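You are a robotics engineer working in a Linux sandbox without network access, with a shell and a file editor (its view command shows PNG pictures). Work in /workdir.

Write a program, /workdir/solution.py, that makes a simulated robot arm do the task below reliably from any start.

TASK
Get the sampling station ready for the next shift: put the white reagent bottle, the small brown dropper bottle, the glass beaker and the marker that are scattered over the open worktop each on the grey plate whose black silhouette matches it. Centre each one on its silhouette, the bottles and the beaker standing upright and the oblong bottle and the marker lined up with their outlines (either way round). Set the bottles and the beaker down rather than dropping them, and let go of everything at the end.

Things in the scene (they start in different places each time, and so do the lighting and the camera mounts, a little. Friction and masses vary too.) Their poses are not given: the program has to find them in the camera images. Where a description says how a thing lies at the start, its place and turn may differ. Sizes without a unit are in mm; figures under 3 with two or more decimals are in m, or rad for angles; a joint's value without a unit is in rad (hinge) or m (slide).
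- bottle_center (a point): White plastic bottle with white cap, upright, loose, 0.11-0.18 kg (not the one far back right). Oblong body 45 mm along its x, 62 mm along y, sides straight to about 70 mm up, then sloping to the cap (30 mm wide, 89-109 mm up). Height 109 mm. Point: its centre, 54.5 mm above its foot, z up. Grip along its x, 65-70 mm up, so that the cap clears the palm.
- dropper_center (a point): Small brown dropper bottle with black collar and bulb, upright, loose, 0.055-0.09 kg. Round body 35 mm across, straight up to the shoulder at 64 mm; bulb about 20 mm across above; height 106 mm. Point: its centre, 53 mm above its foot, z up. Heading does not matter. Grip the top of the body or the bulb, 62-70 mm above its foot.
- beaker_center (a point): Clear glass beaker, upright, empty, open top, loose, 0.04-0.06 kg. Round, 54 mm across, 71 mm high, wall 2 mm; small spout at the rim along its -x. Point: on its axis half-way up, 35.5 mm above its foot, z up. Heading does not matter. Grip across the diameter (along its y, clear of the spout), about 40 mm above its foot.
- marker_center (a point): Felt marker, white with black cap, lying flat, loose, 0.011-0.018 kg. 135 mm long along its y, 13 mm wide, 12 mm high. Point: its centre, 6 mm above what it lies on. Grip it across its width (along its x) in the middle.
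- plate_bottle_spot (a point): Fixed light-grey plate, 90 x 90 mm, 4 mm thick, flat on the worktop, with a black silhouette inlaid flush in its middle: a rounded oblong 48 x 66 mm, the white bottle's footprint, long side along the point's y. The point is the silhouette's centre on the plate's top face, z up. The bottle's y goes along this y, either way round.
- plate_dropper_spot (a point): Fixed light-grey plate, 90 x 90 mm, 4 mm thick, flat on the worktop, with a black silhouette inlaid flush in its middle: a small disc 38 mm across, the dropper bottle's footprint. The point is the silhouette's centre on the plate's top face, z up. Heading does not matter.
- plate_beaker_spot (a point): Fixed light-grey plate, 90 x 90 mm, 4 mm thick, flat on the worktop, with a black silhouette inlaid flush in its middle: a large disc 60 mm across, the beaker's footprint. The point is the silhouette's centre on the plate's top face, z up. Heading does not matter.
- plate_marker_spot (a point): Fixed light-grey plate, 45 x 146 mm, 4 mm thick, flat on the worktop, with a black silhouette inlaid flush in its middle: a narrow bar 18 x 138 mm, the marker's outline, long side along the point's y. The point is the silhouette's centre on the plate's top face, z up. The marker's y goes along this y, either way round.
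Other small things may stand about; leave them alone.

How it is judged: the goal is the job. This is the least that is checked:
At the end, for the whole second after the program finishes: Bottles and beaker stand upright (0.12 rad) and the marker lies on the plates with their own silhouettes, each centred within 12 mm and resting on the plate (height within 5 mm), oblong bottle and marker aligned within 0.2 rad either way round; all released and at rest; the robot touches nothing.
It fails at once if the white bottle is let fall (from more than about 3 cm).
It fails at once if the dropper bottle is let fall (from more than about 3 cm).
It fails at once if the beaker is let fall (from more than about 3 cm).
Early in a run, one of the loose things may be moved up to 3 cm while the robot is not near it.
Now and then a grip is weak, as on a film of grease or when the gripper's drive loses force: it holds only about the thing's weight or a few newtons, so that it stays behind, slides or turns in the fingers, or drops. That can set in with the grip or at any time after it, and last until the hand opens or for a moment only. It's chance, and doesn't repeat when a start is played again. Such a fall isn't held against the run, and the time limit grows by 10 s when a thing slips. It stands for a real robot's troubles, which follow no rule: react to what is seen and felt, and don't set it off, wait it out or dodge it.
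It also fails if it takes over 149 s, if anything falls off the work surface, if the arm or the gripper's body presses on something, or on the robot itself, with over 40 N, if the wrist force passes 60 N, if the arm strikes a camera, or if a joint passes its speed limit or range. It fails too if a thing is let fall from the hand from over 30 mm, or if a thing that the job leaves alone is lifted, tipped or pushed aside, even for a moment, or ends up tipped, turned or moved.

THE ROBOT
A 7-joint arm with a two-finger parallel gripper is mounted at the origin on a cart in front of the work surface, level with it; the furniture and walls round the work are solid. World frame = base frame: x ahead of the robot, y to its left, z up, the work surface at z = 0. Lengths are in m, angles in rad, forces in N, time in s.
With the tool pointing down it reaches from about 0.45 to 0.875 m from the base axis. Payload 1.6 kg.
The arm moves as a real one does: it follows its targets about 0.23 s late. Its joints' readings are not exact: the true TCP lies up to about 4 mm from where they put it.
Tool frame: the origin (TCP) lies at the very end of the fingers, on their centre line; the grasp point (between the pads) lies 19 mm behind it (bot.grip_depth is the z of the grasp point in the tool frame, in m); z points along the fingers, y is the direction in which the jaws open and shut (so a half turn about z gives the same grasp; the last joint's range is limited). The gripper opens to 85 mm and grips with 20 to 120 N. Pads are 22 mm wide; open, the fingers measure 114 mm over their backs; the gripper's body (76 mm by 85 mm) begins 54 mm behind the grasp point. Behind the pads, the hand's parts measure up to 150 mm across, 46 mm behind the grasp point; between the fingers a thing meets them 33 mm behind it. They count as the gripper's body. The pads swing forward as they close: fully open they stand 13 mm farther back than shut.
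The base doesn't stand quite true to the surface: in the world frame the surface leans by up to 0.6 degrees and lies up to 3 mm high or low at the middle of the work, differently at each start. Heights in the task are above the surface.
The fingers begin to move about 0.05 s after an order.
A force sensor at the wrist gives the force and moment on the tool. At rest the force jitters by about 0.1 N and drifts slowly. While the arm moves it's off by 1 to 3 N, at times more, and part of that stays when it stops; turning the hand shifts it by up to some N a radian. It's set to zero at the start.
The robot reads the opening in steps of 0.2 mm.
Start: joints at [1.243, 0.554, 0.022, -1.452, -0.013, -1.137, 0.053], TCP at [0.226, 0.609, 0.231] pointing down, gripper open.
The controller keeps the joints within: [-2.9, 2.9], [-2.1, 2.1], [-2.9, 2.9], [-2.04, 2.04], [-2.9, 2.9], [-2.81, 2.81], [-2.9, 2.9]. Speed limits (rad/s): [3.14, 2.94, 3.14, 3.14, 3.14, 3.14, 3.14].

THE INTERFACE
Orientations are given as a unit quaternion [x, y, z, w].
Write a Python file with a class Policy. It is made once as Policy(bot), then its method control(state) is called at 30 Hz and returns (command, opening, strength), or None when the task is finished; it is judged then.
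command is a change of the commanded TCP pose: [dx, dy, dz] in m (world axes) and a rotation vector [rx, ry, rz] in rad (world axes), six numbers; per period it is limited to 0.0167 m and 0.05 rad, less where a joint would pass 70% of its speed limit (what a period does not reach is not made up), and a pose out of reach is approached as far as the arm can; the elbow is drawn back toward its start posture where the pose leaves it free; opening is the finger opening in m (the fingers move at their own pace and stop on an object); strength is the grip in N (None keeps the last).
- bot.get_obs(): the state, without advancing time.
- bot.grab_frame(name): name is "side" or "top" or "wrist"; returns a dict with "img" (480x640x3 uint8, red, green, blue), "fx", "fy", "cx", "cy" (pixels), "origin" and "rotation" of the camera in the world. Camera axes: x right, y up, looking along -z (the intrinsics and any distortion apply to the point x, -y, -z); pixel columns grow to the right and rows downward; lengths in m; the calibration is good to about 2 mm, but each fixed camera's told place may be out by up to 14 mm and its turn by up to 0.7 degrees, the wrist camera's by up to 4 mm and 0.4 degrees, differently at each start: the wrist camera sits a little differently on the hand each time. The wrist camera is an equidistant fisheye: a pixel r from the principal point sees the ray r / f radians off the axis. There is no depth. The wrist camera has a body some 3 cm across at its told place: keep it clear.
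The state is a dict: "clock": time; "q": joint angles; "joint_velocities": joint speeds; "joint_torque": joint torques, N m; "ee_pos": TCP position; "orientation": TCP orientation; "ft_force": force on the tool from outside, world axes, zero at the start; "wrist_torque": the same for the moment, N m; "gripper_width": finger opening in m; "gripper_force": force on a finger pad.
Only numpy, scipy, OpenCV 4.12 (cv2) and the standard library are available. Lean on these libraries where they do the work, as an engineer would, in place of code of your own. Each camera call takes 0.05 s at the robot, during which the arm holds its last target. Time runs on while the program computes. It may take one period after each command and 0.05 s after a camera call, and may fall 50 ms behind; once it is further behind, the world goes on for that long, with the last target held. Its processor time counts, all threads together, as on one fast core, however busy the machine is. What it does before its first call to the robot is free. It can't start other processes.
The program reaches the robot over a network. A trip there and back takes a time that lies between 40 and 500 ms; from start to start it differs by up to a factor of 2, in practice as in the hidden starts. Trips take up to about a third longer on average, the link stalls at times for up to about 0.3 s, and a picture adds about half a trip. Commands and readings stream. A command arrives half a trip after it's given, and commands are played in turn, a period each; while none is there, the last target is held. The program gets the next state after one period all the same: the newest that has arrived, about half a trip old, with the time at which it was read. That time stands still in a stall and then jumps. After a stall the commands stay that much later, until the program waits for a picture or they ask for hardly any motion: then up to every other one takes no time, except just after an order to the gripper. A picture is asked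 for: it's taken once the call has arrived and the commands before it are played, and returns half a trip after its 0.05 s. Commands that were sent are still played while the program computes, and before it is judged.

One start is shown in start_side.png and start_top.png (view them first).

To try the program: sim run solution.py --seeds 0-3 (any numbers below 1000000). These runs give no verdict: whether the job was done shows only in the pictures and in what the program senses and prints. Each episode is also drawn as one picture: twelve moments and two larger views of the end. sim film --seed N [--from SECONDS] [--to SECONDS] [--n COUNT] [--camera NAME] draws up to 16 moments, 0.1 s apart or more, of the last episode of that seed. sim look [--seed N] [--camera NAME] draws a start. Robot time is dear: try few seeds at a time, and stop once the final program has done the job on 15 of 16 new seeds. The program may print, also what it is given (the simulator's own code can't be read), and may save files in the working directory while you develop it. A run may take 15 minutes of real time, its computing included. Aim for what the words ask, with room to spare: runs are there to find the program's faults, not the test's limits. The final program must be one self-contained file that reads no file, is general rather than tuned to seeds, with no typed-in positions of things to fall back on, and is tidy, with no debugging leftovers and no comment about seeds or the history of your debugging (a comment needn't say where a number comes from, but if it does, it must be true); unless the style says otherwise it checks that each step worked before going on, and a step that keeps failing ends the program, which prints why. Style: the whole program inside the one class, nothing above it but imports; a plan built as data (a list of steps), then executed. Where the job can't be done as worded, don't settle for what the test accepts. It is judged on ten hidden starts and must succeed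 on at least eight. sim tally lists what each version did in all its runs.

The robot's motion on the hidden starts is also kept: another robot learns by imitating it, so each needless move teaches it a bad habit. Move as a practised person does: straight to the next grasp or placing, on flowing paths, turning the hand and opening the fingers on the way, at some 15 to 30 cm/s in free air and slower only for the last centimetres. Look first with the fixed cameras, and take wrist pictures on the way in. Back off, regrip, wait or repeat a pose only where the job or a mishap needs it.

View /workdir/start_side.png

View /workdir/start_top.png

```bash
cd /workdir; ls -la; sim --help; sim run --help; sim look --help; sim film --help; nproc; python3 -c "import cv2,scipy,numpy;print(cv2.__version__,scipy.__version__,numpy.__version__)"; pip list 2>/dev/null
```

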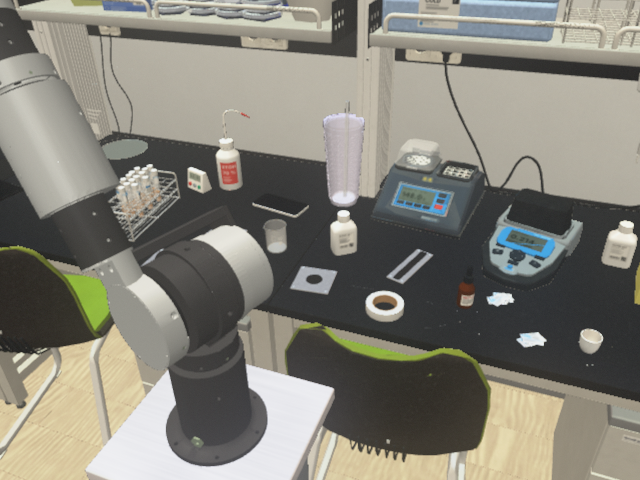

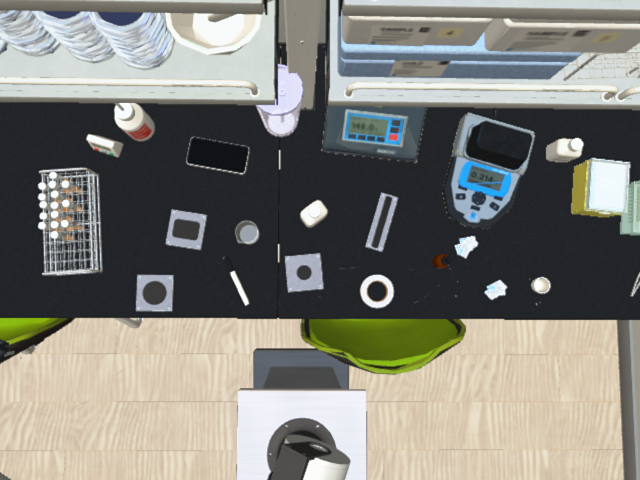

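```text
total 804
drwxr-xr-x  3 agent agent   4096 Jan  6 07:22 .
drwxr-xr-x 23 root  root    4096 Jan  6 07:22 ..
drwxr-xr-x  2 agent agent   4096 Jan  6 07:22 pics
-rw-r--r--  1 agent agent 429926 Jan  1  1970 start_side.png
-rw-r--r--  1 agent agent 378605 Jan  1  1970 start_top.png
usage: sim [-h] {run,look,film,tally} ...

positional arguments:
  {run,look,film,tally}

options:
  -h, --help            show this help message and exit
usage: sim run [-h] [--seeds SEEDS] [--film] program

positional arguments:
  program

options:
  -h, --help     show this help message and exit
  --seeds SEEDS
  --film
usage: sim look [-h] [--seed SEED] [--camera CAMERA]

options:
  -h, --help       show this help message and exit
  --seed SEED
  --camera CAMERA
usage: sim film [-h] [--seed SEED] [--from START] [--to STOP] [--n N]
                [--camera CAMERA]

options:
  -h, --help       show this help message and exit
  --seed SEED
  --from START
  --to STOP
  --n N
  --camera CAMERA
4
4.12.0 1.16.1 2.3.5
```

```bash
cd /workdir; for s in 1 2 3; do sim look --seed $s; done; sim look --seed 1 --camera wrist; ls -la . pics; sim tally
```

```text
picture: /workdir/pics/look_1.png
picture: /workdir/pics/look_2.png
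picture: /workdir/pics/look_3.png
picture: /workdir/pics/look_4.png
.:
total 804
drwxr-xr-x  3 agent agent   4096 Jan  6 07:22 .
drwxr-xr-x 23 root  root    4096 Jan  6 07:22 ..
drwxr-xr-x  2 agent agent   4096 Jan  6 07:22 pics
-rw-r--r--  1 agent agent 429926 Jan  1  1970 start_side.png
-rw-r--r--  1 agent agent 378605 Jan  1  1970 start_top.png

pics:
total 1796
drwxr-xr-x 2 agent agent   4096 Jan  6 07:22 .
drwxr-xr-x 3 agent agent   4096 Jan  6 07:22 ..
-rw-r--r-- 1 agent agent 436043 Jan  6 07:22 look_1.png
-rw-r--r-- 1 agent agent 441223 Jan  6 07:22 look_2.png
-rw-r--r-- 1 agent agent 440114 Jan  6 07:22 look_3.png
-rw-r--r-- 1 agent agent 507760 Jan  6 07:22 look_4.png
no runs yet
```

View /workdir/pics/look_1.png

View /workdir/pics/look_2.png

View /workdir/pics/look_4.png

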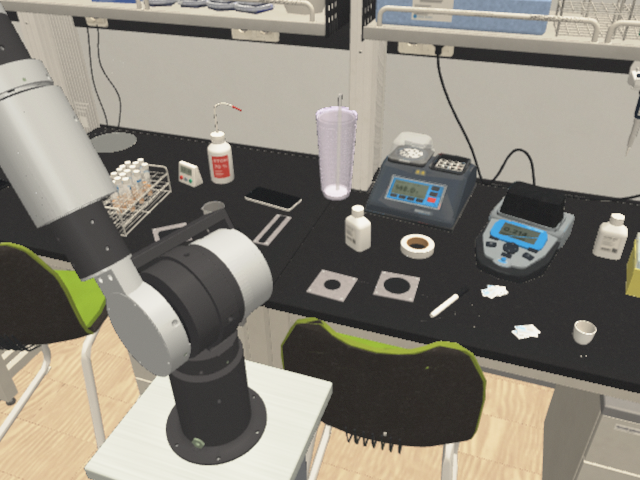

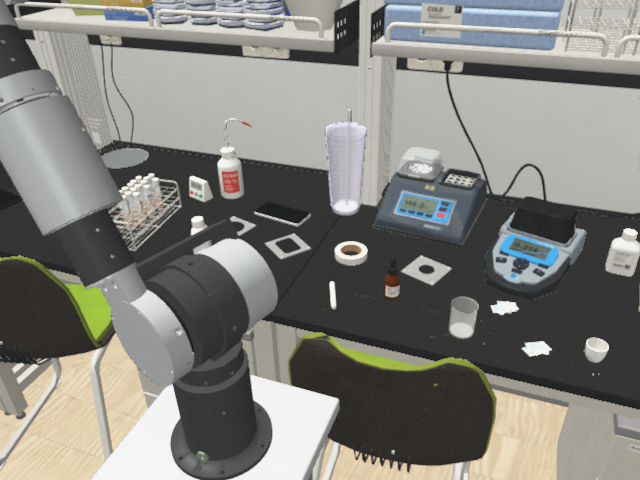

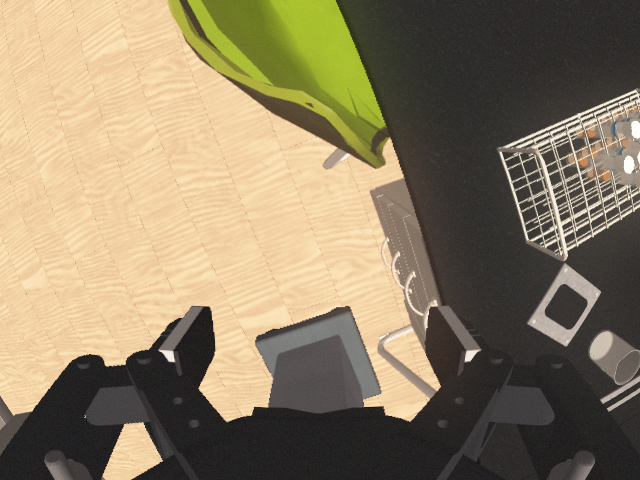

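```bash
cd /workdir; mkdir -p dev data; cat > dev/probe.py <<'E'
import numpy as np, pickle, time
class Policy:
    def __init__(s,bot):
        s.bot=bot
        print([a for a in dir(bot) if not a.startswith('_')], bot.grip_depth)
        o=bot.get_obs(); print(o)
        d={'obs':o}
        for n in ('top','side','wrist'):
            f=bot.grab_frame(n); d[n]=f
            print(n,{k:v for k,v in f.items() if k!='img'}, bot.get_obs()['clock'])
        pickle.dump(d,open('data/probe_%d.pkl'%int(time.time()*1000),'wb'))
    def control(s,st):
        return None
E
sim run dev/probe.py --seeds 0-1; ls data
for s in $(seq 0 11); do sim look --seed $s --camera top; done
```

```text
seed 0: ran (1.77 s)
  peaks (forces smoothed over 0.04 s; joint_speed as a share of its limit): {'wrist_N': 0.02, 'joint_speed': 0.0}
  printed:
    ['Unreachable', 'get_obs', 'grab_frame', 'grip_depth'] -0.0187
    {'clock': 0.0, 'q': array([ 1.24319484,  0.55371364,  0.02248121, -1.45153643, -0.01292291,
           -1.13658872,  0.05281379]), 'joint_velocities': array([-0.00280227, -0.00104109, -0.00231696, -0.00057558,  0.00158261,
            0.00566041,  0.00032717]), 'joint_torque': array([-1.08006936e-01, -4.58115519e+01, -1.69918285e+00,  1.42698372e+01,
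           -5.41433676e-01, -3.50381581e-03,  5.82043846e-02]), 'ee_pos': array([0.22634233, 0.60930267, 0.231244  ]), 'orientation': array([ 8.21043735e-01,  5.70865290e-01, -6.97888776e-05, -7.79364528e-06]), 'ft_force': array([0., 0., 0.]), 'wrist_torque': array([-0.00221986, -0.00143589, -0.00333903]), 'gripper_force': 0.0, 'gripper_width': 0.085312}
    top {'fx': 553.5747070671954, 'fy': 553.5747070671954, 'cx': 311.70334828747883, 'cy': 234.6995532957435, 'origin': array([0.44864533, 0.00941115, 1.38399734]), 'rotation': array([-0.02211857,  0.01887341,  0.70791562, -0.70569827])} 0.1167
    side {'fx': 561.4576239261945, 'fy': 561.4576239261945, 'cx': 324.1628270665257, 'cy': 242.95446546185565, 'origin': array([-0.54550144, -0.40118367,  0.76224901]), 'rotation': array([ 0.40099798, -0.26860283, -0.51235704,  0.71031219])} 0.25
    wrist {'fx': 371.64829954431775, 'fy': 371.64829954431775, 'cx': 321.9351639054151, 'cy': 246.65127923208374, 'origin': array([0.24817433, 0.67159333, 0.37436391]), 'rotation': array([-0.13163249,  0.02339091, -0.17458073,  0.97552413])} 0.4417
seed 1: ran (1.64 s)
  peaks (forces smoothed over 0.04 s; joint_speed as a share of its limit): {'wrist_N': 0.02, 'joint_speed': 0.0}
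  printed:
    ['Unreachable', 'get_obs', 'grab_frame', 'grip_depth'] -0.0187
    {'clock': 0.0, 'q': array([ 1.24321755,  0.5543805 ,  0.02246893, -1.45154301, -0.01291857,
           -1.13656655,  0.05279609]), 'joint_velocities': array([-0.00231482, -0.00020899,  0.00270978,  0.00234072,  0.00208834,
            0.00184131,  0.00096086]), 'joint_torque': array([-4.01519939e-01, -4.09907299e+01, -1.72825289e+00,  1.44049623e+01,
           -4.97329410e-01,  3.50817025e-02,  5.72395661e-02]), 'ee_pos': array([0.22632402, 0.60927676, 0.23080871]), 'orientation': array([ 8.21035634e-01,  5.70876820e-01, -3.31244690e-04,  1.86414006e-04]), 'ft_force': array([0., 0., 0.]), 'wrist_torque': array([ 0.00329498, -0.00753877,  0.00223042]), 'gripper_force': 0.0, 'gripper_width': 0.085312}
    top {'fx': 553.5747070671954, 'fy': 553.5747070671954, 'cx': 311.70334828747883, 'cy': 234.6995532957435, 'origin': array([0.44963514, 0.01019394, 1.37081979]), 'rotation': array([-0.00863657,  0.00975812,  0.71373015, -0.70029955])} 0.0833
    side {'fx': 561.4576239261945, 'fy': 561.4576239261945, 'cx': 324.1628270665257, 'cy': 242.95446546185565, 'origin': array([-0.52128079, -0.39234238,  0.79442911]), 'rotation': array([ 0.38111597, -0.26602442, -0.51516645,  0.72012857])} 0.2083
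    wrist {'fx': 371.64829954431775, 'fy': 371.64829954431775, 'cx': 321.9351639054151, 'cy': 246.65127923208374, 'origin': array([0.2481862 , 0.67165376, 0.3738779 ]), 'rotation': array([-0.13196525,  0.02344119, -0.17456742,  0.97548034])} 0.3167
2 run
probe_1799220201405.pkl
probe_1799220202888.pkl
picture: /workdir/pics/look_5.png
picture: /workdir/pics/look_6.png
picture: /workdir/pics/look_7.png
picture: /workdir/pics/look_8.png
picture: /workdir/pics/look_9.png
picture: /workdir/pics/look_10.png
picture: /workdir/pics/look_11.png
picture: /workdir/pics/look_12.png
picture: /workdir/pics/look_13.png
picture: /workdir/pics/look_14.png
picture: /workdir/pics/look_15.png
picture: /workdir/pics/look_16.png
```

```bash
cd /workdir; python3 -c "
import cv2,numpy as np
ims=[cv2.resize(cv2.imread('pics/look_%d.png'%i)[110:340,60:540],None,fx=1.6,fy=1.6,interpolation=cv2.INTER_CUBIC) for i in range(5,17)]
cv2.imwrite('dev/m1.png',np.vstack([np.hstack(ims[i:i+2]) for i in (0,2,4)]))
cv2.imwrite('dev/m2.png',np.vstack([np.hstack(ims[i:i+2]) for i in (6,8,10)]))
"
```

View /workdir/dev/m1.png

View /workdir/dev/m2.png

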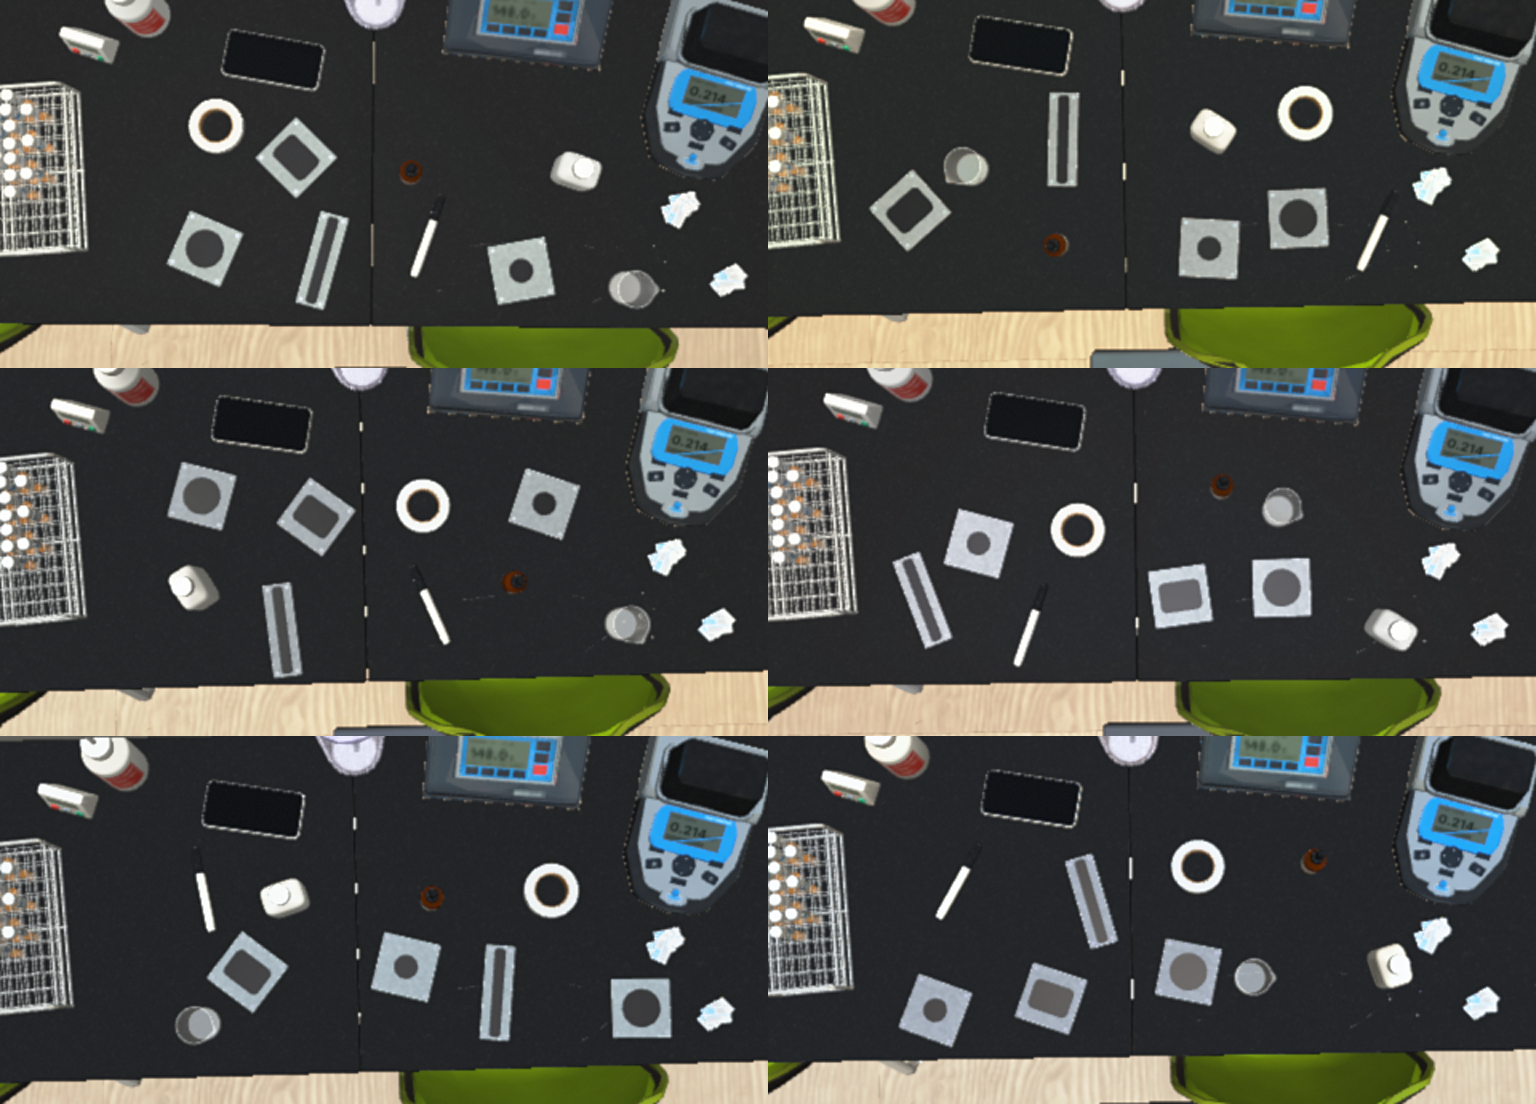

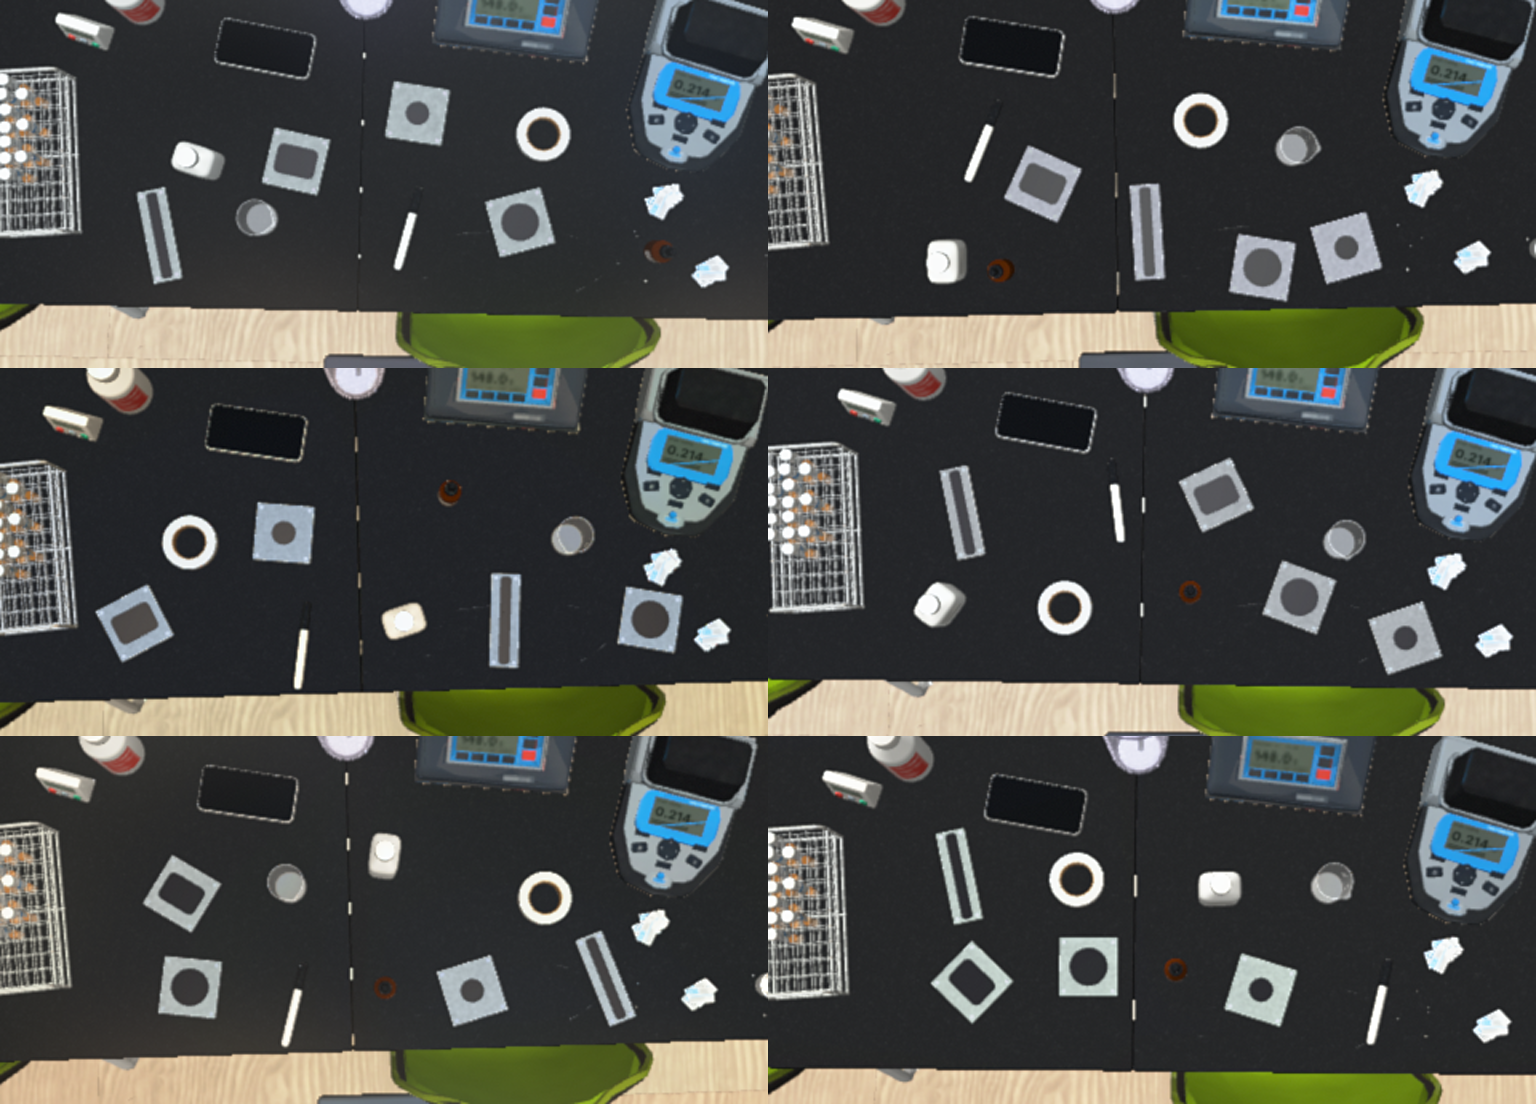

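```bash
cd /workdir; cat > dev/geo.py <<'E'
import pickle,glob,cv2,numpy as np
from scipy.spatial.transform import Rotation as R
fs=sorted(glob.glob('data/probe*'))
D=[pickle.load(open(f,'rb')) for f in fs]
def proj(f,P,fish=False):
    c=(P-f['origin'])@R.from_quat(f['rotation']).as_matrix()*[1,-1,-1]
    if fish:
        r=np.hypot(c[...,0],c[...,1]); s=np.arctan2(r,c[...,2])/r
    else: s=1/c[...,2]
    return np.stack([f['cx']+f['fx']*c[...,0]*s,f['cy']+f['fy']*c[...,1]*s],-1)
out=[]
for d in D:
    o=d['obs'];Rt=R.from_quat(o['orientation']);w=d['wrist']
    print(Rt.inv().apply(w['origin']-o['ee_pos']),(Rt.inv()*R.from_quat(w['rotation'])).as_matrix().round(4))
    im=cv2.resize(w['img'][260:420,100:540,::-1],None,fx=3,fy=3,interpolation=cv2.INTER_CUBIC)
    im=(255*(im/255.)**.6).astype(np.uint8)
    P=np.array([[x,y,z] for x in(-.011,.011) for y in(-.04265,.04265) for z in(-.013,-.0505)])
    for p in proj(w,Rt.apply(P)+o['ee_pos'],True):
        cv2.circle(im,tuple(np.int32((p-[100,260]+.5)*3)),3,(0,0,255),-1)
    out.append(im)
cv2.imwrite('dev/f.png',np.vstack(out))
d=D[0]
X,Y=np.meshgrid(np.arange(1.0,.35,-.001),np.arange(.7,-.7,-.001),indexing='ij')
m=proj(d['top'],np.stack([X,Y,0*X],-1)).astype(np.float32)
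im=cv2.remap(d['top']['img'],m,None,cv2.INTER_CUBIC)[...,::-1].copy()
for i in range(0,1400,100): cv2.line(im,(i,0),(i,650),(0,90,0))
for i in range(0,650,100): cv2.line(im,(0,i),(1400,i),(0,90,0))
cv2.imwrite('dev/o.png',im)
cv2.imwrite('dev/ts.png',np.hstack([d['top']['img'],d['side']['img']])[...,::-1])
E
python3 dev/geo.py
```

View /workdir/dev/f.png

View /workdir/dev/o.png

View /workdir/dev/ts.png

```text
[ 0.06597759 -0.00123588 -0.14311907] [[ 1.500e-03  9.643e-01  2.649e-01]
 [ 1.000e+00 -1.400e-03 -8.000e-04]
 [-4.000e-04  2.649e-01 -9.643e-01]]
[ 0.06597928 -0.00123889 -0.14312676] [[ 1.500e-03  9.643e-01  2.649e-01]
 [ 1.000e+00 -1.400e-03 -8.000e-04]
 [-4.000e-04  2.649e-01 -9.643e-01]]
```

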